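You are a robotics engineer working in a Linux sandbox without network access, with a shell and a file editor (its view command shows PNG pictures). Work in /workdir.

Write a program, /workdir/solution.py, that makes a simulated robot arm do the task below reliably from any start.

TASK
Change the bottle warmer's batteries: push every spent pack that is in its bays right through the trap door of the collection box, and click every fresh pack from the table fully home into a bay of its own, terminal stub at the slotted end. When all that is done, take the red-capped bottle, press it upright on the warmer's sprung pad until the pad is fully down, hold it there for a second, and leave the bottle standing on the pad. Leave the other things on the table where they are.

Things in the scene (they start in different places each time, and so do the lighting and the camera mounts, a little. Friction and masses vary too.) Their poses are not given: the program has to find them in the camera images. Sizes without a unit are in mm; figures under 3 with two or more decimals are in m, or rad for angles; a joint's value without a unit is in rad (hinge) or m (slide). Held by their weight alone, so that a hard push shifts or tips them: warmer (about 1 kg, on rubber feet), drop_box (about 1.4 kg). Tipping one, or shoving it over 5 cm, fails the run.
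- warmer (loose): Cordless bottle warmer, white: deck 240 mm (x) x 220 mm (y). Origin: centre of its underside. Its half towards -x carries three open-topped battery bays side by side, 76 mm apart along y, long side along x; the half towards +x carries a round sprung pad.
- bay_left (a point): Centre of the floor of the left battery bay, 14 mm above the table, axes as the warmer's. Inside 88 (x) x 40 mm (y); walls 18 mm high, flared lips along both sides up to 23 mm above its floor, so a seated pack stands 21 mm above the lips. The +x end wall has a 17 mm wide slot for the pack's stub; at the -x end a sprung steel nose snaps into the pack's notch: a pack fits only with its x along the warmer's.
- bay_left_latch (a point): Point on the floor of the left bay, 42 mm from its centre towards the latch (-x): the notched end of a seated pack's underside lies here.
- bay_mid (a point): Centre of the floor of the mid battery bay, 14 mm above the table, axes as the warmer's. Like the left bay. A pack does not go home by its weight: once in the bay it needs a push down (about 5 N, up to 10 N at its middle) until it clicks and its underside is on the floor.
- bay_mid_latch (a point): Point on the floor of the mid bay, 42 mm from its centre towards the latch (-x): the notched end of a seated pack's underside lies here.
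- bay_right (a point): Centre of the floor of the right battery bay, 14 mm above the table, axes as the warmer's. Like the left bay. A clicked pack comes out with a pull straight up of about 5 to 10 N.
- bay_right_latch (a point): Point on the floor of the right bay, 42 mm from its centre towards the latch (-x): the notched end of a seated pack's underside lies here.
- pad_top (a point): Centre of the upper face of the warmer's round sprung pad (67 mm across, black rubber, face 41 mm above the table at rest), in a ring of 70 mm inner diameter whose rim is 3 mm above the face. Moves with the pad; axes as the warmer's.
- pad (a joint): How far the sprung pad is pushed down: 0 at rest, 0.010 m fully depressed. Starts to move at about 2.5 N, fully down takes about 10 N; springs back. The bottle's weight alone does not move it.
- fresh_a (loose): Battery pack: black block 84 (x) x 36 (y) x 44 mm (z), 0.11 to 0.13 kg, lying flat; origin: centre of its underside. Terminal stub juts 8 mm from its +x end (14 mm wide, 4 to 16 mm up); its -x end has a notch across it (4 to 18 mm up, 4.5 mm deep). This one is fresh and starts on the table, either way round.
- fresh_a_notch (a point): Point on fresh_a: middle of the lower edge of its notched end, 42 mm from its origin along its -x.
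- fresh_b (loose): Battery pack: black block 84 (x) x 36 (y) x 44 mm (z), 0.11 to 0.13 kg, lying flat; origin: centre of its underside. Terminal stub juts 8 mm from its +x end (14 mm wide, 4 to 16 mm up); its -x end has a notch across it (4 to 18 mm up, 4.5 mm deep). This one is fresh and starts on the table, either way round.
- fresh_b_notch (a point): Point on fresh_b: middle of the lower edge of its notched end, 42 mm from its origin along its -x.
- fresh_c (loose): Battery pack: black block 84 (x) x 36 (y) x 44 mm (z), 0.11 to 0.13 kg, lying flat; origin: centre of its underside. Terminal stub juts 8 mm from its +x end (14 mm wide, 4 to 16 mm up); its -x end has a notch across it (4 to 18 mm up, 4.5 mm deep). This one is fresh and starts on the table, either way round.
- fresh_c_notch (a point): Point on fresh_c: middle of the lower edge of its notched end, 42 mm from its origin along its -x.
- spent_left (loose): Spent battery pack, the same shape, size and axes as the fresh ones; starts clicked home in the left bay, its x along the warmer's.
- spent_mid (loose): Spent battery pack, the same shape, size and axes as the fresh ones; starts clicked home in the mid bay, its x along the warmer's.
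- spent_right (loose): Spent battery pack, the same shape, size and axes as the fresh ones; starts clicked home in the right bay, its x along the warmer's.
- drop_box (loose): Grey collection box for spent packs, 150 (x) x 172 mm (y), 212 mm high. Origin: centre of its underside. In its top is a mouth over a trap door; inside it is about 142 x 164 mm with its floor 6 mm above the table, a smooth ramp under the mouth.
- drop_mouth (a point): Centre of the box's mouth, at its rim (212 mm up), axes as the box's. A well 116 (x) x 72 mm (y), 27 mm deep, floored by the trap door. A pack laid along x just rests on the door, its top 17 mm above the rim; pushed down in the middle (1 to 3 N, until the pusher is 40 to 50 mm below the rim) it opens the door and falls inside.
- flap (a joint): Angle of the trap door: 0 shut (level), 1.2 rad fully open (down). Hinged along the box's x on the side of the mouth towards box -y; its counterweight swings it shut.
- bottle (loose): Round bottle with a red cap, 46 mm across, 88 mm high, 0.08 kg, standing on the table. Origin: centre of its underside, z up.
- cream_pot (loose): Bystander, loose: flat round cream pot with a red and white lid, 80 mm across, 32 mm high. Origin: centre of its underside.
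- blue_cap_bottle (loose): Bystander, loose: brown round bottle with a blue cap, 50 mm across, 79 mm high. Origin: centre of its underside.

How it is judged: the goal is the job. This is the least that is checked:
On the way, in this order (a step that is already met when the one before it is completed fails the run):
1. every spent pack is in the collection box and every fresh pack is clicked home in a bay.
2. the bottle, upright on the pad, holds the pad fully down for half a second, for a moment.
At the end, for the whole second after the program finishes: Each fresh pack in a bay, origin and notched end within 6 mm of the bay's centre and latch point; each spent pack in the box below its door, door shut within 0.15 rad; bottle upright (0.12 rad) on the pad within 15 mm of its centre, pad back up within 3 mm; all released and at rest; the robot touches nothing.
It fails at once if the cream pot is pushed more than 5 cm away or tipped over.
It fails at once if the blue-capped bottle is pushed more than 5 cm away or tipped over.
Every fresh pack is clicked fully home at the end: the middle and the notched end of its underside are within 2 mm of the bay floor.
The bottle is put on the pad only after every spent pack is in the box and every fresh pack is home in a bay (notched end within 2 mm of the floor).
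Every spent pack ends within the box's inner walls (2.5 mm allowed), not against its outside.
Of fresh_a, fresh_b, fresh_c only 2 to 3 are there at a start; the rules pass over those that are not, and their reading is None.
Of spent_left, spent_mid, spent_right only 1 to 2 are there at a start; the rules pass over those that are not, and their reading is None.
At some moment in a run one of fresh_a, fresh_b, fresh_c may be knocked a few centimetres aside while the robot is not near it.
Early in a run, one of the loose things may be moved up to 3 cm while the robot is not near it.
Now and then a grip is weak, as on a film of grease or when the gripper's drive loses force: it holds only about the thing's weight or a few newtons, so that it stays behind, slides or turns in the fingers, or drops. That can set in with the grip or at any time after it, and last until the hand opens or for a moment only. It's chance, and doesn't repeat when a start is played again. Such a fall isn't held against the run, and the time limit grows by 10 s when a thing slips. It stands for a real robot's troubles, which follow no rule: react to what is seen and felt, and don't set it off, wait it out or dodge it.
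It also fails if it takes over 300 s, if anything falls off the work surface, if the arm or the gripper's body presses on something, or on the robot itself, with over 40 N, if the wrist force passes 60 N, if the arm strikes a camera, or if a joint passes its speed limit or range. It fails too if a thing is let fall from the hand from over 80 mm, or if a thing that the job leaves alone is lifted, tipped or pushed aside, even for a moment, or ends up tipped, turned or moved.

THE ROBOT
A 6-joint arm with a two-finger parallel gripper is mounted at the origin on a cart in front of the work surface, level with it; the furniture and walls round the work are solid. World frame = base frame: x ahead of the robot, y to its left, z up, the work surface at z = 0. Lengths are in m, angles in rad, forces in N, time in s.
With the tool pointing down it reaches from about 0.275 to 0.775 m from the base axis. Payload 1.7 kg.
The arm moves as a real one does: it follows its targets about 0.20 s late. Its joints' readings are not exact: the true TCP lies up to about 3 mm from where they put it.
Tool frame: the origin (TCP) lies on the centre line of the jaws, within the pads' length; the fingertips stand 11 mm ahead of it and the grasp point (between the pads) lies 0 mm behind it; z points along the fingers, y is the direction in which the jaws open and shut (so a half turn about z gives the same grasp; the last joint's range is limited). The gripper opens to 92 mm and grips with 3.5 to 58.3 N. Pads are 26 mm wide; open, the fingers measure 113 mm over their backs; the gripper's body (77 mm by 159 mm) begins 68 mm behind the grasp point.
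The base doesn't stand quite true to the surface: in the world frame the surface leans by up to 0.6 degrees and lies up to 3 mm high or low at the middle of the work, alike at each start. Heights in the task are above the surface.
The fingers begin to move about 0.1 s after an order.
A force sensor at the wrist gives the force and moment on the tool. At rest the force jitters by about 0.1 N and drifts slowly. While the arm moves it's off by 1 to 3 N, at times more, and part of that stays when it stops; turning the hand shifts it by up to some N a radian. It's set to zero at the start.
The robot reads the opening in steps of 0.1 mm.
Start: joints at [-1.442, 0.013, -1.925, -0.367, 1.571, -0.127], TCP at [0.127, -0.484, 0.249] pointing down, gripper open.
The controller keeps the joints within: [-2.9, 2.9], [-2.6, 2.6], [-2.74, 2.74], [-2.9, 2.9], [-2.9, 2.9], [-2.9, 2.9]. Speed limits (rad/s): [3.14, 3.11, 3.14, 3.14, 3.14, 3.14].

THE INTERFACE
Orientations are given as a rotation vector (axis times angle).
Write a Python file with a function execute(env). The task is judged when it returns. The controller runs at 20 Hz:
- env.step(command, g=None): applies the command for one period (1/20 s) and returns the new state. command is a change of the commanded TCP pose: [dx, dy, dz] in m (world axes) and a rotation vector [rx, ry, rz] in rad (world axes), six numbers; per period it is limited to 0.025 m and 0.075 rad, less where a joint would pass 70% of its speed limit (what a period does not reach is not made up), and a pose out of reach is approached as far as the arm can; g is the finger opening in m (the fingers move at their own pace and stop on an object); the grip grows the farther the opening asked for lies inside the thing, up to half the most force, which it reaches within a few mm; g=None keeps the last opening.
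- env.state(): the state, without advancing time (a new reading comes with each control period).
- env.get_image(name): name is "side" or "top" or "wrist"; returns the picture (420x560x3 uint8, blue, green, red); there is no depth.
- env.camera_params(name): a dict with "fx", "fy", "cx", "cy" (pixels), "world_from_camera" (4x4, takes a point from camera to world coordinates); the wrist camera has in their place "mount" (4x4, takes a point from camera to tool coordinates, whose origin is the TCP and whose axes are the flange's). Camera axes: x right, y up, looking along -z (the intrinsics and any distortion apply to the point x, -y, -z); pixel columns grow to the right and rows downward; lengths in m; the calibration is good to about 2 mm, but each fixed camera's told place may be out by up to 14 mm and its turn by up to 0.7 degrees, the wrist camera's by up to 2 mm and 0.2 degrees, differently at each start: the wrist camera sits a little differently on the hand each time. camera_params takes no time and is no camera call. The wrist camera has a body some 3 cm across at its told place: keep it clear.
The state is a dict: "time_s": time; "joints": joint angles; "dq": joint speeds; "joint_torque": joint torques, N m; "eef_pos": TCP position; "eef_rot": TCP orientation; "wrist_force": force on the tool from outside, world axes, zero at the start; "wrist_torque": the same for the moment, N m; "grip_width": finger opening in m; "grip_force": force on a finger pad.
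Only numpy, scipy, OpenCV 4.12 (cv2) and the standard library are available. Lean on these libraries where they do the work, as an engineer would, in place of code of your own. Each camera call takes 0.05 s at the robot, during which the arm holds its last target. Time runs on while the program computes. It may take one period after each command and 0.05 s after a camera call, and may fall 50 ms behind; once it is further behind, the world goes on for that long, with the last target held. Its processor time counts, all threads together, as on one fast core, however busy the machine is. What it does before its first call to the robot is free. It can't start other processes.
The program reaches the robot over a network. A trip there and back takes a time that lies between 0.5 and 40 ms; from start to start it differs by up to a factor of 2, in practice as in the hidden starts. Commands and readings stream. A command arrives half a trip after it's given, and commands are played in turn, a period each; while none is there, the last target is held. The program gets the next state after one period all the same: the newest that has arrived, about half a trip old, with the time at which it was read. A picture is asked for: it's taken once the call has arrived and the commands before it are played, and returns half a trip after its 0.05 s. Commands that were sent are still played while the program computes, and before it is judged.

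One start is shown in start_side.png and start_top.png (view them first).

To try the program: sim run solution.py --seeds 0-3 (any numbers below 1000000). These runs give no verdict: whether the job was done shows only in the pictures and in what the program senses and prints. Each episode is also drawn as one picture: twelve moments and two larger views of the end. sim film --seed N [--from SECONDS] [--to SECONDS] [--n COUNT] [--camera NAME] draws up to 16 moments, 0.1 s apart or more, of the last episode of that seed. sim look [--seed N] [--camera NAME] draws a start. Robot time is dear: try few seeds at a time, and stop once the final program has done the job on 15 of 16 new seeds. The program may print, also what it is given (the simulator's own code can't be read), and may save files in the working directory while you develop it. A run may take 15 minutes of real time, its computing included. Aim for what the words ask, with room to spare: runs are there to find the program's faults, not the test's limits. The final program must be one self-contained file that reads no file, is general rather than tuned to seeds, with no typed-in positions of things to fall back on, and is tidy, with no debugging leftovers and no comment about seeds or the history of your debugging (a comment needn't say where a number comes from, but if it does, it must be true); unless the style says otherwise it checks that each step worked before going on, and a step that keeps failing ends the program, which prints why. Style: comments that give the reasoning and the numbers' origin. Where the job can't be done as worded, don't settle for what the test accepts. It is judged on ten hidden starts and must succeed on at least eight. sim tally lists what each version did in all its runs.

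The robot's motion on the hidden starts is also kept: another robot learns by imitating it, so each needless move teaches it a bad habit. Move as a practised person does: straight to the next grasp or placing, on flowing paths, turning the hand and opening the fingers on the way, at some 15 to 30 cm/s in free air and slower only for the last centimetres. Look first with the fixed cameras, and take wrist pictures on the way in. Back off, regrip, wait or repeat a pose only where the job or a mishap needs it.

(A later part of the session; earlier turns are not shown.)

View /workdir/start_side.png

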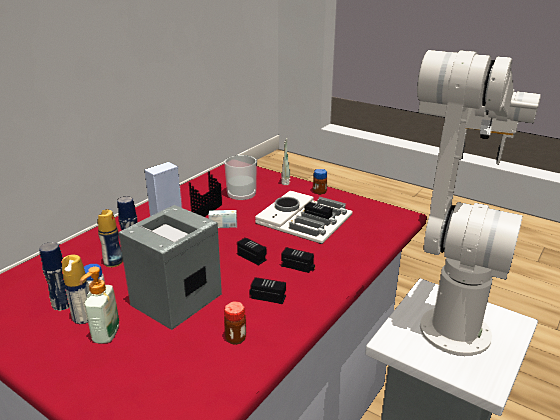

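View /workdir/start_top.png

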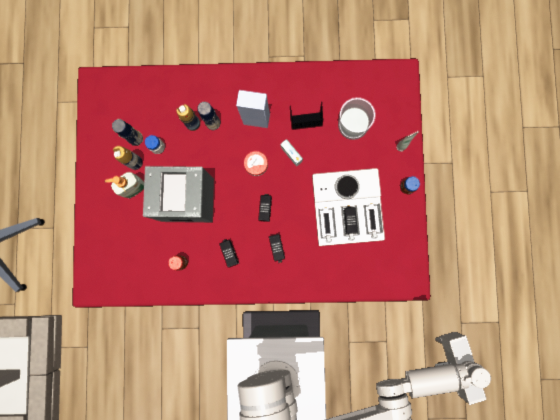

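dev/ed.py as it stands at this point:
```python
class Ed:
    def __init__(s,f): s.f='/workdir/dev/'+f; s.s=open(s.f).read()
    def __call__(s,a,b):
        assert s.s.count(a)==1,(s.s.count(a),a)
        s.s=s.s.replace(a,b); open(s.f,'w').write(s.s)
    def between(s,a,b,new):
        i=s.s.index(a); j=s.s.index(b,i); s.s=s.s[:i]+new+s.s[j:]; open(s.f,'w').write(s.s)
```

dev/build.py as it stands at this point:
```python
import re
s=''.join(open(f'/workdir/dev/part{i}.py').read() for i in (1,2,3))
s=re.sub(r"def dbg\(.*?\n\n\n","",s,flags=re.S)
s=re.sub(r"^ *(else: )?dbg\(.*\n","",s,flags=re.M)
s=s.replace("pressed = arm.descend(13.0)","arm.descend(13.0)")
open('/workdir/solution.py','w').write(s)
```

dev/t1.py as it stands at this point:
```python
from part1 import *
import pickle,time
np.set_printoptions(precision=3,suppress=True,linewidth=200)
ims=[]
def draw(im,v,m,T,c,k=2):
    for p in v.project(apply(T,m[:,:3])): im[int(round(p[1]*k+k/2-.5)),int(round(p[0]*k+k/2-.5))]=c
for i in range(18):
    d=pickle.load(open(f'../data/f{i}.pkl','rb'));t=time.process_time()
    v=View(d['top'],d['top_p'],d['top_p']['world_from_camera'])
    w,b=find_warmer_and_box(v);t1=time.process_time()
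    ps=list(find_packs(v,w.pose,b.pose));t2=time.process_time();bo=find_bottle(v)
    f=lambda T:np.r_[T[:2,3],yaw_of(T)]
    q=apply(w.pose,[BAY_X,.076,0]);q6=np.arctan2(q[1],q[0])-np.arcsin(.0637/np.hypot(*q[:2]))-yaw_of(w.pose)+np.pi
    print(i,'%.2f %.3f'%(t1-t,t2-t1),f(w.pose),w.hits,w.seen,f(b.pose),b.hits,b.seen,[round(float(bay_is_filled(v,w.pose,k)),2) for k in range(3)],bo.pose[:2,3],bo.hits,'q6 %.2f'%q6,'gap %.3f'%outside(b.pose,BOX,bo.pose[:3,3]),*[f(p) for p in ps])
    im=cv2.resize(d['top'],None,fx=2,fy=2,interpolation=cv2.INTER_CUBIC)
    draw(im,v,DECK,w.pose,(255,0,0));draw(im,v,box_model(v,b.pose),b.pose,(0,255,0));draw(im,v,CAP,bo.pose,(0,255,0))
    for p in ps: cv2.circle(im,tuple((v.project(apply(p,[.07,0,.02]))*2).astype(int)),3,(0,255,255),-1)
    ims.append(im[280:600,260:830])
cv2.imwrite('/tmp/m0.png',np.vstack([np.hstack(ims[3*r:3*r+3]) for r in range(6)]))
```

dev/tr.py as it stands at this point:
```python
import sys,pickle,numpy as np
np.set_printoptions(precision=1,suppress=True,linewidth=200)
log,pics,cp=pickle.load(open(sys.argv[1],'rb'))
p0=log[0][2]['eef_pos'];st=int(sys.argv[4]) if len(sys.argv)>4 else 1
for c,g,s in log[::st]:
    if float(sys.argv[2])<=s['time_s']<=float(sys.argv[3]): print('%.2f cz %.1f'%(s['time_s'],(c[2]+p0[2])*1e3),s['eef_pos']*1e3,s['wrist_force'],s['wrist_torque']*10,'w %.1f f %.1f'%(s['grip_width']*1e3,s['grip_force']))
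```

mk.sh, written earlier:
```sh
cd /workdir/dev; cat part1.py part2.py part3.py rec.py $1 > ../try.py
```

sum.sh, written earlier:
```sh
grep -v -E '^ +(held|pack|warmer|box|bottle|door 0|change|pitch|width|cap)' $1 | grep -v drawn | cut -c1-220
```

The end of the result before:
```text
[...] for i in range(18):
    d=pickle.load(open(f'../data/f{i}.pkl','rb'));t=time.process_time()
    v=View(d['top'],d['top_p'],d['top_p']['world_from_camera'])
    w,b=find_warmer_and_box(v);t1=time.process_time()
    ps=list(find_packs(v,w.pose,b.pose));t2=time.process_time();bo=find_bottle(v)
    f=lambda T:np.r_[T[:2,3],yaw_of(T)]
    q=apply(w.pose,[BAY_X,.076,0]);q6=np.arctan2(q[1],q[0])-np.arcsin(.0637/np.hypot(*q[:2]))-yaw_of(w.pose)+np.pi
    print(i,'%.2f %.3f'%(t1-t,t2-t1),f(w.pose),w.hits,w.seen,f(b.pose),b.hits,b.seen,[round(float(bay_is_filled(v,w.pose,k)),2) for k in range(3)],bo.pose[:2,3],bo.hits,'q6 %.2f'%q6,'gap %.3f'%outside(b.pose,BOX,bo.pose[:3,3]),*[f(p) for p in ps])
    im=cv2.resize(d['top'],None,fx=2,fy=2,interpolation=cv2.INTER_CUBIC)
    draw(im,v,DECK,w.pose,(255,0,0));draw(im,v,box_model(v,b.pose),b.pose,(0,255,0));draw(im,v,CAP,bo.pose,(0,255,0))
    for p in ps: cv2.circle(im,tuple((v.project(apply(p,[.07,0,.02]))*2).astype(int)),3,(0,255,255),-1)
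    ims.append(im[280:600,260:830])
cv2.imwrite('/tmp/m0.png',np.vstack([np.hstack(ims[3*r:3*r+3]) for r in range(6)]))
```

```bash
cd /workdir/dev && python3 - <<'E'
from ed import Ed
r=Ed('part3.py')
r('''        bare = (self.heights(points, thing) == 0) & (outside(self.box, BOX, points) > 0.06) & (self.first_view.sample(inland, points) > 0)
''','''        bare = ((self.heights(points, thing) == 0) & (outside(self.box, BOX, points) > 0.06)
                & (self.first_view.sample(inland, points) > 0))
''')
r('''            T, _ = view.search([(box_model(view, U), U) for U in (turned(T, a) for a in (-0.08, 0, 0.08))], 0.052, 0.004)
''','''            poses = [turned(T, a) for a in (-0.08, 0, 0.08)]
            T, _ = view.search([(box_model(view, U), U) for U in poses], 0.052, 0.004)
''')
r('''        return sorted((q for crowding, q in options if crowding == least), key=lambda q: abs(q[3] - here) + 3 * abs(q[4]))
''','''        roomiest = [q for crowding, q in options if crowding == least]
        return sorted(roomiest, key=lambda q: abs(q[3] - here) + 3 * abs(q[4]))
''')
r('''        self.approach(thing, target, see, 0.09 if thing.askew else 0.08, 0.06 if thing.askew else 0.034, 0.08 if thing.askew else min(width + SLACK, OPEN))
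''','''        if thing.askew:
            self.approach(thing, target, see, hover=0.09, gate=0.06, opening=0.08)
        else:
            self.approach(thing, target, see, hover=0.08, gate=0.034, opening=min(width + SLACK, OPEN))
''')
r('''        colour = (warm > 0) & (grey < 0.85) if thing.kind == BOTTLE else (cv2.medianBlur(bright, 3) < 105) & (grey > 0.72)
''','''        brown, black = (warm > 0) & (grey < 0.85), (cv2.medianBlur(bright, 3) < 105) & (grey > 0.72)
''')
r("        colour = colour & unknown\n","        colour = (brown if thing.kind == BOTTLE else black) & unknown\n")
r('''            fits += [fit for level in levels for fit in self.lying_fits(view, thing, guess, level, yaws, [-0.7, -0.35, 0.35, 0.7])]
''','''            tilts = [-0.7, -0.35, 0.35, 0.7]
            fits += [fit for level in levels for fit in self.lying_fits(view, thing, guess, level, yaws, tilts)]
''')
r('''        self.approach(thing, target, lambda view, rough: self.see_thing(view, thing, False), 0.11, 0.05, min(width + 0.03, OPEN))
''','''        def see(view, _):
            return self.see_thing(view, thing, False)

        self.approach(thing, target, see, hover=0.11, gate=0.05, opening=min(width + 0.03, OPEN))
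''')
r('''leaning the other."""
        arm = self.arm
''','''leaning the other."""
''')
r('''    def discard(self, pack):
        arm = self.arm
''','''    def discard(self, pack):
''')
r("self.approach(pack, target, see, 0.052, 0.031)","self.approach(pack, target, see, hover=0.052, gate=0.031)")
r("self.approach(pack, target, see, CARRY - BAY_FLOOR, 0.034)","self.approach(pack, target, see, hover=CARRY - BAY_FLOOR, gate=0.034)")
r("self.approach(bottle, target, see, 0.05, 0.028)","self.approach(bottle, target, see, hover=0.05, gate=0.028)")
r=Ed('part1.py')
r("BAY_FLOOR, BAY_WALL, BAY_LIP = 0.014, 0.032, 0.037          #","BAY_FLOOR, BAY_WALL = 0.014, 0.032                          #")
E
python3 build.py; python3 t1.py; cd ..; awk 'length>120{print FILENAME":"FNR": "length": "$0}' solution.py; python3 -m pyflakes solution.py
(for s in 100 101 102 103; do sim run solution.py --seeds $s > log_$s.txt 2>&1 & done; wait); cat log_10[0-3].txt; sim tally | tail -2
```

```text
0 0.19 0.012 [ 0.567 -0.258 -0.2  ] 166 166 [0.652 0.298 0.054] 132 138 [0.0, 0.0, 1.0] [0.429 0.337] 32 q6 2.91 gap 0.146 [0.455 0.133 2.888] [ 0.459  0.01  -0.048]
1 0.16 0.013 [ 0.545 -0.184  0.18 ] 166 166 [ 0.612  0.291 -0.032] 138 138 [1.0, 0.0, 0.0] [0.411 0.327] 32 q6 2.60 gap 0.127 [ 0.426  0.171 -0.218] [0.441 0.007 0.059]
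2 0.16 0.016 [ 0.556 -0.252 -0.164] 166 166 [ 0.648  0.294 -0.135] 136 138 [0.0, 1.0, 1.0] [0.436 0.339] 32 q6 2.88 gap 0.142 [ 0.451  0.154 -0.252] [ 0.458  0.007 -0.178] [ 0.602  0.029 -3.004]
3 0.16 0.016 [ 0.535 -0.276  0.035] 166 166 [ 0.613  0.262 -0.101] 137 138 [1.0, 0.0, 1.0] [0.41  0.312] 32 q6 2.59 gap 0.132 [ 0.437  0.132 -0.162] [ 0.454 -0.025  0.02 ] [ 0.575  0.01  -2.817]
4 0.18 0.018 [ 0.563 -0.233 -0.177] 166 166 [ 0.625  0.272 -0.113] 137 138 [0.0, 0.0, 1.0] [0.42  0.312] 32 q6 2.93 gap 0.134 [0.43  0.156 0.008] [0.448 0.005 3.067] [0.58  0.033 0.141]
5 0.19 0.013 [ 0.567 -0.215 -0.093] 166 166 [ 0.613  0.268 -0.152] 136 138 [0.0, 0.0, 1.0] [0.434 0.298] 32 q6 2.87 gap 0.106 [ 0.44   0.155 -2.877] [ 0.579  0.019 -0.265]
6 0.22 0.026 [ 0.559 -0.26  -0.043] 166 166 [ 0.647  0.278 -0.048] 136 138 [1.0, 1.0, 0.0] [0.436 0.29 ] 32 q6 2.73 gap 0.136 [0.429 0.149 0.265] [ 0.454 -0.018 -0.014] [ 0.57   0.008 -2.892]
7 0.26 0.027 [ 0.569 -0.208 -0.103] 166 166 [0.625 0.296 0.104] 134 138 [0.0, 1.0, 0.0] [0.403 0.328] 32 q6 2.89 gap 0.142 [0.44  0.141 0.38 ] [ 0.463 -0.004 -0.147] [ 0.595  0.026 -3.052]
8 0.17 0.025 [ 0.546 -0.208  0.113] 166 166 [ 0.647  0.265 -0.044] 138 138 [0.0, 1.0, 0.0] [0.419 0.318] 32 q6 2.63 gap 0.155 [0.435 0.13  0.109] [ 0.443 -0.009 -0.17 ] [0.575 0.015 3.117]
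9 0.17 0.016 [ 0.588 -0.252  0.107] 166 166 [0.655 0.302 0.118] 131 138 [0.0, 1.0, 0.0] [0.422 0.344] 32 q6 2.59 gap 0.152 [ 0.445  0.158 -2.945] [0.456 0.002 0.187] [ 0.592  0.03  -0.243]
10 0.16 0.022 [ 0.575 -0.255 -0.145] 166 166 [0.63  0.265 0.098] 137 138 [0.0, 1.0, 0.0] [0.405 0.304] 32 q6 2.86 gap 0.145 [0.441 0.159 0.308] [ 0.448  0.019 -0.083] [ 0.571  0.033 -2.813]
11 0.16 0.016 [ 0.519 -0.241 -0.184] 166 166 [ 0.597  0.297 -0.114] 133 138 [1.0, 0.0, 1.0] [0.389 0.333] 32 q6 2.89 gap 0.135 [ 0.425  0.136 -2.927] [ 0.442 -0.     0.062] [0.566 0.02  0.093]
12 0.15 0.013 [ 0.544 -0.192 -0.137] 166 166 [ 0.628  0.273 -0.124] 138 138 [1.0, 1.0, 0.0] [0.406 0.349] 32 q6 2.94 gap 0.155 [0.435 0.151 3.134] [0.462 0.02  0.068]
13 0.18 0.020 [ 0.589 -0.203 -0.099] 166 166 [ 0.63   0.309 -0.15 ] 134 138 [0.0, 0.0, 1.0] [0.445 0.311] 32 q6 2.91 gap 0.108 [0.447 0.153 0.222] [0.596 0.022 3.114]
14 0.26 0.016 [ 0.571 -0.239  0.154] 166 166 [0.631 0.293 0.072] 138 138 [1.0, 0.0, 0.0] [0.425 0.303] 32 q6 2.55 gap 0.129 [ 0.439  0.162 -0.116] [ 0.447  0.013 -0.263] [ 0.572  0.037 -3.083]
15 0.16 0.012 [ 0.563 -0.207 -0.179] 166 166 [ 0.631  0.267 -0.046] 137 138 [0.0, 1.0, 0.0] [0.408 0.301] 32 q6 2.97 gap 0.149 [0.448 0.019 0.268] [ 0.575  0.023 -2.854]
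16 0.16 0.015 [ 0.551 -0.259 -0.06 ] 166 166 [0.627 0.241 0.103] 138 138 [1.0, 0.0, 0.0] [0.428 0.325] 32 q6 2.74 gap 0.115 [ 0.426  0.135 -2.777] [ 0.433 -0.007  0.144] [ 0.577  0.    -0.094]
17 0.16 0.016 [ 0.556 -0.257 -0.055] 166 166 [0.604 0.279 0.026] 138 138 [0.0, 1.0, 0.0] [0.398 0.327] 32 q6 2.74 gap 0.130 [ 0.417  0.165 -0.248] [ 0.44  -0.004  2.82 ] [0.568 0.032 0.123]
seed 100: ran (41.65 s, 0.32 s of it while the program computed)
  peaks (forces smoothed over 0.04 s; joint_speed as a share of its limit): {'wrist_N': 27.69, 'joint_speed': 0.37}
  printed:
      0.3 s  1 spent and 2 fresh packs
     12.1 s  pushed a spent pack through the door
     20.9 s  clicked a fresh pack home
     28.3 s  clicked a fresh pack home
     40.3 s  the bottle stands on the pad
seed 100 drawn, picture: /workdir/pics/film_46_100.png
1 run
seed 101: ran (58.83 s, 0.33 s of it while the program computed)
  peaks (forces smoothed over 0.04 s; joint_speed as a share of its limit): {'wrist_N': 31.91, 'joint_speed': 0.38}
  printed:
      0.3 s  2 spent and 2 fresh packs
     12.3 s  pushed a spent pack through the door
     15.7 s  fresh pack: the grip has gone weak
     24.2 s  clicked a fresh pack home
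     34.6 s  pushed a spent pack through the door
     45.0 s  clicked a fresh pack home
     57.5 s  the bottle stands on the pad
seed 101 drawn, picture: /workdir/pics/film_48_101.png
1 run
seed 102: ran (50.13 s, 0.33 s of it while the program computed)
  peaks (forces smoothed over 0.04 s; joint_speed as a share of its limit): {'wrist_N': 25.76, 'joint_speed': 0.38}
  printed:
      0.3 s  1 spent and 2 fresh packs
     12.2 s  pushed a spent pack through the door
     21.1 s  fresh pack: it has not clicked home
     27.3 s  clicked a fresh pack home
     36.8 s  clicked a fresh pack home
     48.8 s  the bottle stands on the pad
seed 102 drawn, picture: /workdir/pics/film_49_102.png
1 run
seed 103: ran (46.88 s, 0.23 s of it while the program computed)
  peaks (forces smoothed over 0.04 s; joint_speed as a share of its limit): {'wrist_N': 28.55, 'joint_speed': 0.41}
  printed:
      0.2 s  1 spent and 2 fresh packs
     12.4 s  pushed a spent pack through the door
     21.4 s  clicked a fresh pack home
     23.1 s  fresh pack: the wrist does not turn that far
     32.8 s  clicked a fresh pack home
     45.6 s  the bottle stands on the pad
seed 103 drawn, picture: /workdir/pics/film_47_103.png
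1 run
version 22, tryB.py: 1 runs, on seeds 0; peak wrist force 22 N, highest fall 62 mm, largest shift of a thing to be left alone 0 mm
version 23, solution.py as it stands: 4 runs, on seeds 100-103; peak wrist force 32 N, highest fall 72 mm, largest shift of a thing to be left alone 0 mm
```

```bash
cd /workdir/dev; cat > only.py <<'E'


def _only(self):
    for _ in range(NSP):
        spent = [pack for pack in self.todo if pack.kind == SPENT]
        self.persist(self.discard, min(spent, key=lambda pack: gap(pack.centre, self.arm.goal)))
    self.arm.run(); self.arm.wait(1.0)
Job.run=_only
E
mko(){ (cat part1.py part2.py part3.py rec.py; echo "NSP=$1 # $2"; cat only.py) > ../$2; }
mko 1 tryA.py; mko 2 tryB.py; sh mk.sh; cp ../try.py ../tryC.py; echo "#c" >> ../tryC.py; cd ..
(sim run tryA.py --seeds 100 > log1.txt 2>&1 & sim run tryB.py --seeds 101 > log2.txt 2>&1 & sim run try.py --seeds 102 > log3.txt 2>&1 & sim run tryC.py --seeds 103 > log4.txt 2>&1; wait); for i in 1 2 3; do sh dev/sum.sh log$i.txt; done; cat log4.txt; sim tally | tail -5
```

View /workdir/pics/film_49_102.png

```text
seed 100: ran (15.03 s, 0.31 s of it while the program computed)
  peaks (forces smoothed over 0.04 s; joint_speed as a share of its limit): {'wrist_N': 14.59, 'joint_speed': 0.21}
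  printed:
      0.3 s  1 spent and 2 fresh packs
          door depth 0 35.889801104025594
     12.2 s  pushed a spent pack through the door
    /workdir/data/r_22348060.pkl
1 run
seed 101: ran (27.17 s, 0.14 s of it while the program computed)
  peaks (forces smoothed over 0.04 s; joint_speed as a share of its limit): {'wrist_N': 11.05, 'joint_speed': 0.21}
  printed:
      0.2 s  2 spent and 2 fresh packs
          door depth 0 36.30322176986747
     12.1 s  pushed a spent pack through the door
          door depth 0 36.52965132032554
     24.3 s  pushed a spent pack through the door
    /workdir/data/r_22363028.pkl
1 run
seed 102: ran (53.18 s, 0.29 s of it while the program computed)
  peaks (forces smoothed over 0.04 s; joint_speed as a share of its limit): {'wrist_N': 25.65, 'joint_speed': 0.41}
  printed:
      0.2 s  1 spent and 2 fresh packs
          door depth 0 34.24100337201191
     12.1 s  pushed a spent pack through the door
          press 1 [-4.6  3.5 13.7] -1.9593628194806214
          seat 1 [-38.5  -1.1  -3.3  45.4  -0.7  -0.4]
     21.1 s  fresh pack: it has not clicked home
          in bay 1 [ 497.7 -156.6   14. ] [-3.9 -1.9  0. ] 120/120
          in bay 0 [ 497.3 -156.6   13.6] [-4.2 -1.9  0. ] 120/120
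          press 1 [-7.2  8.  17.4] 0.43274065489878194
          seat 1 [-42.   -0.9  -1.   42.   -0.5  -1. ]
     27.4 s  clicked a fresh pack home
          press 1 [-4.   2.1 15.8] -1.6092717004222434
          seat 1 [-41.1  -0.6  -1.1  42.9  -0.1  -1.1]
     36.9 s  clicked a fresh pack home
     40.9 s  bottle: the grip has gone weak
          pad 0 19.282710287949214 -9.127005169392937
     51.7 s  the bottle stands on the pad
    /workdir/data/r_22395184.pkl
1 run
seed 103: ran (55.55 s, 0.22 s of it while the program computed)
  peaks (forces smoothed over 0.04 s; joint_speed as a share of its limit): {'wrist_N': 29.51, 'joint_speed': 0.41}
  printed:
      0.2 s  1 spent and 2 fresh packs
          warmer 1 [ 545.  -264.4    2.1] [8.  0.1 0. ] 115/125
          warmer 0 [ 544.8 -264.3    2.8] [ 8.2  0.1 -0. ] 104/124
          change 0 [-0.3 -0.1  0.4  2.2  0. ]
          pitch 0 0.3 120 120 0.11 0.1
          held 0 [ -0.4  -0.4 -41.3] [-0.2  0.1  0. ] 120/120
          door 0 True 251.21909 201.02602
          width 0 0.035805000000000003 29.131555259227753
          pitch 0 -2.8 119 120 0.16 0.09
          held 0 [  1.6  -0.4 -40.8] [-0.  -2.7  0. ] 120/120
          box 1 [644.7 252.7  -3.2] [2.7 0.1 0. ] 41/44
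          pitch 0 -0.1 120 120 0.08 0.08
          held 0 [  1.5  -0.4 -41. ] [-0.  -2.7  0. ] 120/120
          box 0 [645.4 254.1  -2.9] [2.6 0.1 0. ] 43/45
          change 0 [ 0.8  1.4  0.5 -1.9 -0. ]
          door depth 0 35.53675846901308
     12.4 s  pushed a spent pack through the door
          pack 1 [439.1 152.2  -1.4] [165.3   0.1   0. ] 91/91 [439.1 152.5  -1.9] [164.3   0.1   0. ] 101/102 [439.1 151.7  -1.9] [164.3   0.1   0. ] 239/271 [439.2 151.6  -1.9] [-15.7   0.1   0. ] 218/292
          pack 0 [439.  152.4  -1.5] [164.2   0.1   0. ] 93/108 [438.9 152.5  -2.8] [164.3   0.1  -0. ] 120/120 [439.  152.5  -2.8] [164.3   0.1  -0. ] 264/322 [439.1 152.4  -2.8] [-15.7   0.1  -0. ] 246/356
          change 0 [-0.2  0.  -0.8 -0.4  0. ]
          pitch 0 0.3 120 120 0.07 0.07
          held 0 [ -0.5  -0.5 -41. ] [179.8   0.    0. ] 120/120
          width 0 0.035805000000000003 29.153006672859192
          pitch 0 0.7 120 120 0.1 0.11
          held 0 [ -0.5  -0.5 -41.1] [180.   0.   0.] 120/120
          warmer 1 [ 541.4 -262.4    2.4] [8.5 0.1 0. ] 104/107
          pitch 0 0.7 120 120 0.09 0.1
          held 0 [ -0.5  -0.5 -41.1] [179.9   0.    0. ] 120/120
          warmer 0 [ 541.2 -263.5    3.5] [8.1 0.1 0. ] 107/111
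          change 0 [ 0.2 -1.   0.2 -5.8  0. ]
          press 1 [-10.8   4.5  19.8] -1.1787572383480382
          pitch 0 0.2 120 120 0.13 0.13
          seat 1 [-41.2  -1.   -1.3  42.8  -0.6  -1.3]
          door 0 True 252.0 201.94711
     21.4 s  clicked a fresh pack home
          pack 1 [576.   10.8  -0.2] [10.4  0.1 -0. ] 71/83 [576.2  11.2  -2.1] [9.5 0.1 0. ] 32/32 [576.1  11.   -1.9] [9.5 0.1 0. ] 218/250 [576.1  11.   -1.9] [-170.5    0.1    0. ] 204/270
          pack 1 [580.9  10.8  -0.2] [9.6 0.1 0. ] 86/108 [583.5  11.5  -1.3] [9.5 0.1 0. ] 91/120 [581.3  10.9  -1.3] [9.5 0.1 0. ] 243/322 [582.   11.   -1.3] [-170.5    0.1    0. ] 235/346
          change 0 [  6.6   2.8  -1.3 -52.4  -0. ]
     23.0 s  fresh pack: the wrist does not turn that far
          pack 1 [574.3   8.6  -0.3] [ 8.8  0.1 -0. ] 115/115 [574.3   9.1  -1.4] [8.8 0.1 0. ] 120/120 [574.1   8.7  -1.4] [8.8 0.1 0. ] 331/345 [574.2   8.7  -1.4] [-171.2    0.1    0. ] 290/322
          pack 0 [574.9   9.   -0.2] [9.3 0.1 0. ] 88/119 [574.6   8.9  -1. ] [9.4 0.1 0. ] 120/120 [574.6   8.9  -1. ] [9.4 0.1 0. ] 240/356 [574.6   9.   -1. ] [-170.6    0.1    0. ] 207/322
          change 0 [ 0.3 -0.2  0.3 10.6  0. ]
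          pitch 0 -0.1 120 120 0.1 0.1
          held 0 [  0.1  -0.4 -40.7] [-0.1  0.1  0. ] 120/120
          width 0 0.035805000000000003 29.136894643306732
          pitch 0 -0.3 120 120 0.12 0.12
          held 0 [  0.2  -0.4 -40.5] [-0.   0.1  0. ] 120/120
          warmer 1 [ 540.  -264.3    2.7] [8.1 0.1 0. ] 83/114
          pitch 0 -0.1 120 120 0.11 0.11
          held 0 [  0.2  -0.4 -40.7] [-0.1  0.1  0. ] 120/120
          warmer 0 [ 539.7 -266.1    1.4] [8.3 0.1 0. ] 87/107
          change 0 [-0.1 -1.6  0.1  1.7 -0. ]
          press 1 [-9.3 10.5 23. ] -0.2829030907566879
          pitch 0 -0.4 120 120 0.14 0.14
          seat 1 [-41.1  -1.3  -0.4  42.9  -0.8  -0.4]
          door 0 True 252.0 201.81247
     32.7 s  clicked a fresh pack home
          bottle 1 [408.1 317.8  -2.9] [0.  0.1 0. ] 94/95
          bottle 0 [407.6 318.4  -2.9] [0.  0.1 0. ] 101/101
          change 0 [-0.5  0.6 -0.   0.   0. ]
          width 0 0.0441 21.835106313228607
     37.3 s  bottle: the grip has gone weak
          bottle 1 [407.6 317.7  -2.9] [0.  0.1 0. ] 100/100
          bottle 0 [407.6 317.6  -2.9] [0.  0.1 0. ] 99/100
          change 0 [-0. -0.  0.  0.  0.]
          width 0 0.0441 29.151944518089294
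     41.5 s  bottle: the grip has gone weak
          bottle 1 [477.7  98.8  -1. ] [-0.  -0.2  0. ] 99/100
          bottle 0 [477.8  98.8  -1. ] [-0.  -0.2  0. ] 100/100
          change 0 [ 0.1 -0.1  0.   0.   0. ]
          width 0 0.0441 29.150507748126984
          warmer 1 [ 540.3 -266.5    2. ] [8.3 0.1 0. ] 115/134
          warmer 0 [ 540.3 -265.5    1.1] [8.3 0.1 0. ] 102/114
          change 0 [ 0.1  1.1 -0.2  0.   0. ]
          pad 0 16.73993084648551 -8.972303312826266
          cap 0 [6.8 7.3 7.6]
     54.1 s  the bottle stands on the pad
    /workdir/data/r_22404531.pkl
seed 103 drawn, picture: /workdir/pics/film_50_103.png
1 run
version 23, solution.py as it stands: 4 runs, on seeds 100-103; peak wrist force 32 N, highest fall 72 mm, largest shift of a thing to be left alone 0 mm
version 24, tryA.py: 1 runs, on seeds 100; peak wrist force 15 N, highest fall 58 mm, largest shift of a thing to be left alone 0 mm
version 25, tryB.py: 1 runs, on seeds 101; peak wrist force 11 N, highest fall 61 mm, largest shift of a thing to be left alone 0 mm
version 26, try.py: 1 runs, on seeds 102; peak wrist force 26 N, highest fall 64 mm, largest shift of a thing to be left alone 0 mm
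version 27, tryC.py: 1 runs, on seeds 103; peak wrist force 30 N, highest fall 65 mm, largest shift of a thing to be left alone 0 mm
```

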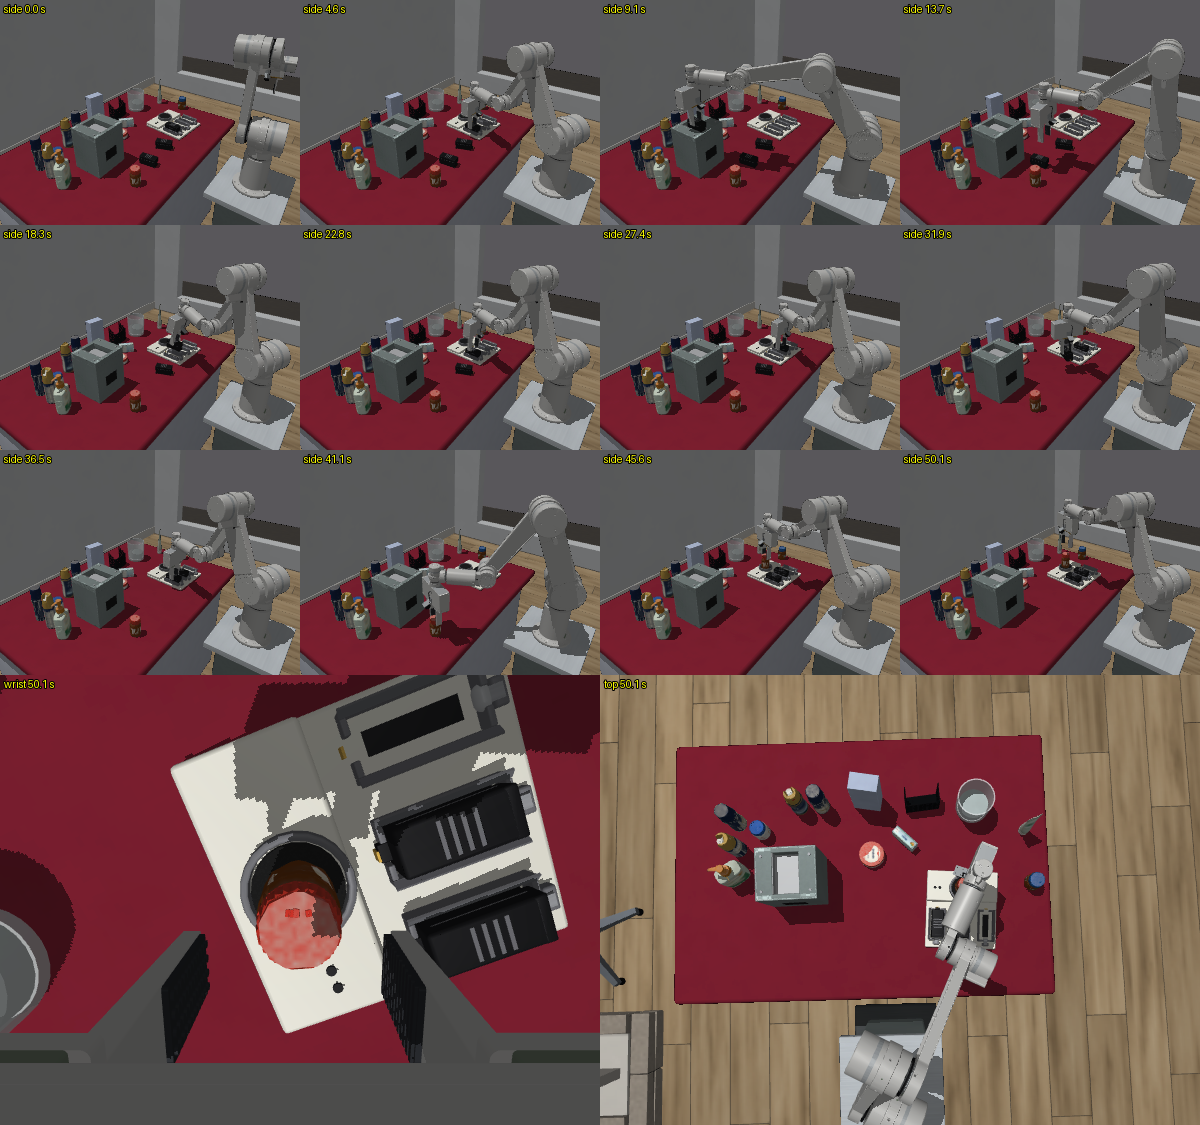

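```bash
cd /workdir; sim film --seed 100 --from 10.3 --to 12.6 --n 16 --camera wrist; python3 dev/tr.py data/r_22348060.pkl 10.2 12.4 1; python3 dev/tr.py data/r_22404531.pkl 36.8 37.6 1;python3 dev/tr.py data/r_22404531.pkl 40.2 41.8 2; python3 dev/tr.py data/r_22395184.pkl 40.2 41.2 1
```

```text
picture: /workdir/pics/part_4_100.png
10.23 cz 245.0 [649.8 279.6 244.9] [ 0.2  0.8 -0.3] [ 0.2 -0.2  0. ] w 18.2 f 0.0
10.28 cz 244.3 [649.7 279.6 244.8] [ 0.6  0.9 -0.4] [ 0.2 -0.2  0. ] w 6.9 f 0.0
10.33 cz 243.2 [649.7 279.6 244.9] [ 0.1  0.6 -0.3] [ 0.3 -0.2 -0. ] w 2.4 f 0.0
10.38 cz 241.5 [649.7 279.6 244.9] [0.5 0.6 0.1] [ 0.2 -0.1 -0. ] w 0.8 f 0.0
10.43 cz 239.5 [649.7 279.6 244.9] [0.4 0.6 0. ] [ 0.3 -0.1 -0. ] w 0.4 f 0.0
10.48 cz 237.3 [649.8 279.6 244.9] [ 0.2 -0.  -0.3] [ 0.1 -0.  -0. ] w 0.4 f 0.0
10.53 cz 235.0 [650.1 280.  245.1] [0.6 0.6 0.7] [ 0.1 -0.1 -0. ] w 0.4 f 0.0
10.58 cz 232.8 [650.3 280.5 244.8] [0.4 0.3 0.2] [ 0.1 -0.2 -0. ] w 0.4 f 0.0
10.63 cz 230.7 [650.1 281.3 243.9] [ 0.3  1.1 -0.1] [ 0.1 -0.1  0. ] w 0.4 f 0.0
10.68 cz 228.6 [649.9 282.4 242.2] [ 0.2  0.6 -0.1] [ 0.1 -0.1  0. ] w 0.4 f 0.0
10.73 cz 226.3 [649.6 283.8 239.7] [-0.7  0.9  1.4] [ 0.1 -0.1  0.1] w 0.4 f 0.0
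10.78 cz 223.9 [649.3 285.4 236.8] [0.5 0.9 1.9] [ 1.6 -0.1 -0. ] w 0.4 f 0.3
10.83 cz 221.5 [649.1 287.3 233.9] [0.7 0.6 2.3] [1.6 0.1 0. ] w 0.4 f 0.8
10.88 cz 218.9 [648.9 289.3 231.2] [0.4 2.3 2.2] [2.3 0.1 0.1] w 0.4 f 0.9
10.93 cz 216.3 [648.7 291.2 228.5] [0.3 1.8 2.9] [2.7 0.2 0.1] w 0.4 f 1.0
10.98 cz 213.6 [648.4 293.  225.8] [0.1 2.8 2.6] [ 3.5  0.2 -0. ] w 0.4 f 1.1
11.03 cz 210.8 [648.2 294.6 223.1] [0.4 2.4 2.3] [ 4.1  0.3 -0. ] w 0.4 f 1.2
11.08 cz 208.0 [648.  296.1 220.4] [-0.1  3.1  2.8] [4.6 0.2 0. ] w 0.4 f 1.3
11.13 cz 205.1 [647.8 297.5 217.6] [-0.4  3.9  1.8] [5.3 0.4 0.1] w 0.4 f 1.4
11.18 cz 202.1 [647.6 298.7 214.7] [-0.1  3.7  1. ] [6.  0.5 0. ] w 0.4 f 1.5
11.23 cz 199.2 [647.4 299.7 211.8] [-0.2  4.5  2.2] [6.6 0.6 0. ] w 0.4 f 1.6
11.28 cz 196.2 [647.3 300.6 208.9] [0.1 5.1 1. ] [7.3 0.6 0.1] w 0.4 f 1.8
11.33 cz 193.2 [647.1 301.2 205.9] [0.3 5.5 1.8] [ 7.9  0.7 -0.1] w 0.4 f 1.9
11.38 cz 190.3 [647.  301.7 202.9] [0.8 4.7 1.4] [ 8.6  0.7 -0. ] w 0.4 f 2.0
11.43 cz 187.5 [647.  302.  199.8] [0.6 4.5 1. ] [8.1 0.3 0. ] w 0.4 f 1.8
11.48 cz 185.0 [646.9 302.  196.7] [0.9 4.8 1.4] [7.4 0.2 0. ] w 0.4 f 1.6
11.53 cz 183.0 [646.9 302.  193.7] [ 0.7  6.  -0.3] [ 6.9 -0.2  0.1] w 0.4 f 1.5
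11.58 cz 181.6 [646.9 302.  190.7] [ 1.   4.2 -0.3] [ 7.  -0.3  0.1] w 0.4 f 1.5
11.63 cz 180.8 [646.8 302.  188. ] [-0.4  3.8  0.4] [ 5.4 -0.4  0. ] w 0.4 f 1.1
11.68 cz 180.4 [646.9 302.1 186. ] [-0.1  4.2  0.1] [6.6 0.7 0.1] w 0.4 f 1.7
11.73 cz 180.3 [647.2 302.2 184.7] [-2.3  1.3  6.8] [4.  5.8 0.3] w 0.4 f 10.3
11.78 cz 180.3 [647.5 302.3 184.4] [-5.1 -1.5  8.7] [ 0.3 10.2  0.5] w 0.4 f 14.2
11.83 cz 182.8 [647.8 302.4 184.4] [-5.2 -0.7  8.8] [1.3 9.7 0.2] w 0.4 f 14.1
11.88 cz 183.0 [647.9 302.4 184.3] [-5.1 -1.4  9.2] [ 1.  10.3  0.2] w 0.4 f 14.6
11.93 cz 183.7 [648.  302.4 184.4] [-4.4 -1.   9.2] [1.2 9.7 0.1] w 0.4 f 14.5
11.98 cz 185.5 [648.  302.4 184.4] [-4.6 -1.1  9.2] [1.3 9.7 0.2] w 0.4 f 14.5
12.03 cz 188.7 [648.  302.4 184.3] [-4.6 -1.1  9.2] [1.2 9.8 0.2] w 0.4 f 14.5
12.08 cz 193.5 [647.9 302.4 184.4] [-0.2  0.8  6. ] [4.7 1.  0. ] w 0.4 f 14.1
12.13 cz 199.7 [647.7 302.3 184.4] [4.2 2.8 1.1] [ 7.5 -6.8  0.3] w 0.4 f 13.9
12.18 cz 207.0 [647.1 302.1 184.5] [3.4 1.8 0. ] [ 6.8 -6.4  0.4] w 0.4 f 14.2
12.23 cz 214.6 [646.2 301.8 185.3] [ 0.7  2.1 -1.2] [ 5.1 -1.8  0.1] w 0.4 f 4.9
12.28 cz 221.6 [645.6 301.6 188.4] [-0.2  2.1 -1.5] [ 4.1 -0.2  0.1] w 0.4 f 0.8
12.33 cz 227.6 [645.9 301.4 194.7] [ 0.1  0.3 -2.1] [ 0.  -0.2 -0.1] w 0.4 f 0.0
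12.38 cz 232.1 [646.5 301.6 202.7] [ 0.5 -0.5 -0.7] [ 0.2 -0.3  0.1] w 0.4 f 0.0
36.83 cz 77.1 [407.5 318.   78.8] [-1.5  0.7 -0.5] [0.5 0.1 0. ] w 68.0 f 0.0
36.88 cz 77.1 [407.6 318.1  78.4] [-0.4  0.7 -0.7] [0.5 0.  0.1] w 68.0 f 0.0
36.93 cz 77.1 [407.7 318.2  78.3] [-0.4  0.9 -0.3] [ 0.5 -0.   0. ] w 66.0 f 0.0
36.98 cz 77.1 [407.8 318.3  78.3] [-0.1  0.6 -0.2] [0.4 0.  0.1] w 57.2 f 0.0
37.03 cz 77.1 [407.9 318.3  78.3] [0.2 0.6 0.1] [-0.  -0.5  0.1] w 45.4 f 0.0
37.08 cz 77.1 [407.9 318.3  78.3] [-0.2  0.7  0.6] [0.2 0.1 0.1] w 44.1 f 29.2
37.13 cz 77.1 [407.9 318.4  78.3] [-0.4  0.6  1.2] [-0.7  0.2  0.1] w 44.1 f 29.2
37.27 cz 77.3 [407.9 318.4  78.1] [-0.4  1.2  0.9] [1.  0.  0.1] w 44.4 f 7.2
37.32 cz 77.9 [407.9 318.3  78. ] [-0.4  1.1  0.3] [1.1 0.1 0.1] w 44.4 f 6.2
37.37 cz 78.3 [407.8 318.3  78. ] [-0.5  1.3  0.3] [1.  0.1 0.1] w 44.4 f 6.1
37.42 cz 78.6 [407.8 318.3  77.9] [-0.2  1.1  0.5] [ 0.9 -0.   0.1] w 44.4 f 6.0
37.47 cz 78.7 [407.8 318.3  77.9] [-0.3  1.2  0.6] [1.  0.  0.1] w 44.4 f 6.0
37.52 cz 78.7 [407.8 318.3  77.9] [-0.2  1.   0.5] [ 1. -0.  0.] w 44.4 f 6.0
37.57 cz 78.7 [407.7 318.3  77.9] [-0.2  0.8  0.7] [ 1.  -0.1 -0. ] w 44.4 f 6.0
40.25 cz 79.7 [408.  317.6  78.3] [-0.7  1.   2.9] [0.1 1.3 0.1] w 44.1 f 29.2
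40.35 cz 87.7 [408.  317.6  78.3] [-0.7  1.   2.9] [0.3 1.3 0.1] w 44.1 f 29.2
40.45 cz 101.3 [406.6 316.8  78.4] [ 0.2  0.5 -1.9] [0.6 0.1 0. ] w 44.1 f 29.2
40.55 cz 117.1 [404.7 315.7  84. ] [ 0.5 -0.2 -1.5] [0.5 0.2 0.1] w 44.1 f 29.1
40.65 cz 131.8 [405.1 315.9  96.8] [-0.   0.6 -0.3] [0.8 0.  0.2] w 44.1 f 29.1
40.75 cz 142.6 [406.2 315.6 111.9] [-0.4  0.8 -1.1] [0.8 0.  0.1] w 44.1 f 29.1
40.85 cz 148.7 [408.1 312.1 126.2] [-0.6  2.7  0. ] [1.2 0.2 0.1] w 44.1 f 29.1
40.95 cz 152.3 [412.6 302.1 138.1] [-1.4  2.7 -0.4] [1.3 0.3 0. ] w 44.1 f 29.2
41.05 cz 155.5 [420.1 284.8 146.8] [-0.3  0.7 -1.3] [1.2 0.1 0. ] w 44.1 f 29.1
41.15 cz 158.7 [427.8 261.6 151.1] [-0.7 -0.6 -1.7] [0.8 0.2 0.1] w 44.1 f 29.1
41.25 cz 161.8 [436.3 236.4 154.5] [ 1.3  1.6 -1.1] [0.6 0.  0. ] w 44.1 f 29.1
41.35 cz 164.4 [445.2 210.5 157.9] [ 0.7  2.4 -0.7] [0.6 0.1 0.1] w 44.1 f 29.1
41.45 cz 166.1 [454.3 184.4 161. ] [-0.4  1.2 -0.9] [0.5 0.1 0.1] w 44.4 f 8.7
41.55 cz 166.8 [462.9 158.1 163.2] [-0.2  1.4 -2.2] [ 0.3 -0.2  0.2] w 44.0 f 29.2
41.65 cz 167.1 [469.9 133.5 163.6] [ 0.  -0.4 -2.2] [ 0.1 -0.1  0.1] w 44.0 f 29.1
41.75 cz 167.1 [476.  115.3 165. ] [ 0.9  0.8 -0.9] [-0.2 -0.2  0.1] w 44.0 f 29.1
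40.24 cz 76.4 [410.3 283.8  86.7] [-0.5 -1.  -0.2] [-0.   0.1 -0. ] w 68.0 f 0.0
40.29 cz 76.0 [410.2 283.7  83.5] [-0.6 -0.8 -0.3] [-0.   0.1 -0. ] w 68.0 f 0.0
40.34 cz 75.9 [410.1 283.6  80.9] [ 0.8 -0.2  0.3] [0.  0.1 0. ] w 68.0 f 0.0
40.39 cz 75.9 [410.1 283.6  79.1] [-0.2  0.1  0.4] [0.1 0.1 0. ] w 68.0 f 0.0
40.44 cz 75.9 [410.2 283.6  77.9] [-0.4  0.2  0.4] [-0.   0.1  0. ] w 68.0 f 0.0
40.49 cz 75.9 [410.3 283.6  77.3] [-0.1 -0.1  0.3] [0.1 0.  0.1] w 68.0 f 0.0
40.54 cz 75.9 [410.4 283.7  77.1] [-0.5  0.3 -0.1] [0.  0.1 0. ] w 68.0 f 0.0
40.59 cz 75.9 [410.5 283.8  77.1] [-0.5  0.1  0.1] [-0.   0.1  0.1] w 66.0 f 0.0
40.64 cz 75.9 [410.6 283.8  77. ] [0.  0.1 0.1] [ 0.   0.1 -0. ] w 57.2 f 0.0
40.69 cz 75.9 [410.6 283.8  77. ] [-2.2  1.   0.9] [2.1 3.2 0. ] w 45.4 f 0.5
40.74 cz 75.9 [410.7 283.8  77. ] [-0.3  0.1  1. ] [-0.1  0.5  0. ] w 44.1 f 29.2
40.79 cz 75.9 [410.7 283.9  77. ] [-0.7  0.1  1.5] [0.1 1.1 0. ] w 44.1 f 29.2
40.92 cz 76.0 [410.7 283.9  76.9] [-0.8  0.4  1.6] [0.4 0.8 0. ] w 44.3 f 14.1
40.98 cz 76.6 [410.7 283.9  76.8] [-0.2  0.4  1.6] [ 0.4  0.8 -0. ] w 44.3 f 13.6
41.02 cz 77.0 [410.7 283.9  76.8] [-0.6  0.2  1.4] [ 0.4  0.7 -0.1] w 44.3 f 13.5
41.08 cz 77.3 [410.7 283.9  76.8] [-0.3  0.3  1.3] [0.3 0.6 0.1] w 44.3 f 13.5
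41.12 cz 77.5 [410.7 283.9  76.8] [-0.4  0.3  1.4] [ 0.3  0.6 -0. ] w 44.3 f 13.5
41.17 cz 77.4 [410.7 283.9  76.8] [-0.5  0.2  1.4] [ 0.3  0.6 -0. ] w 44.3 f 13.5
```

View /workdir/pics/part_4_100.png

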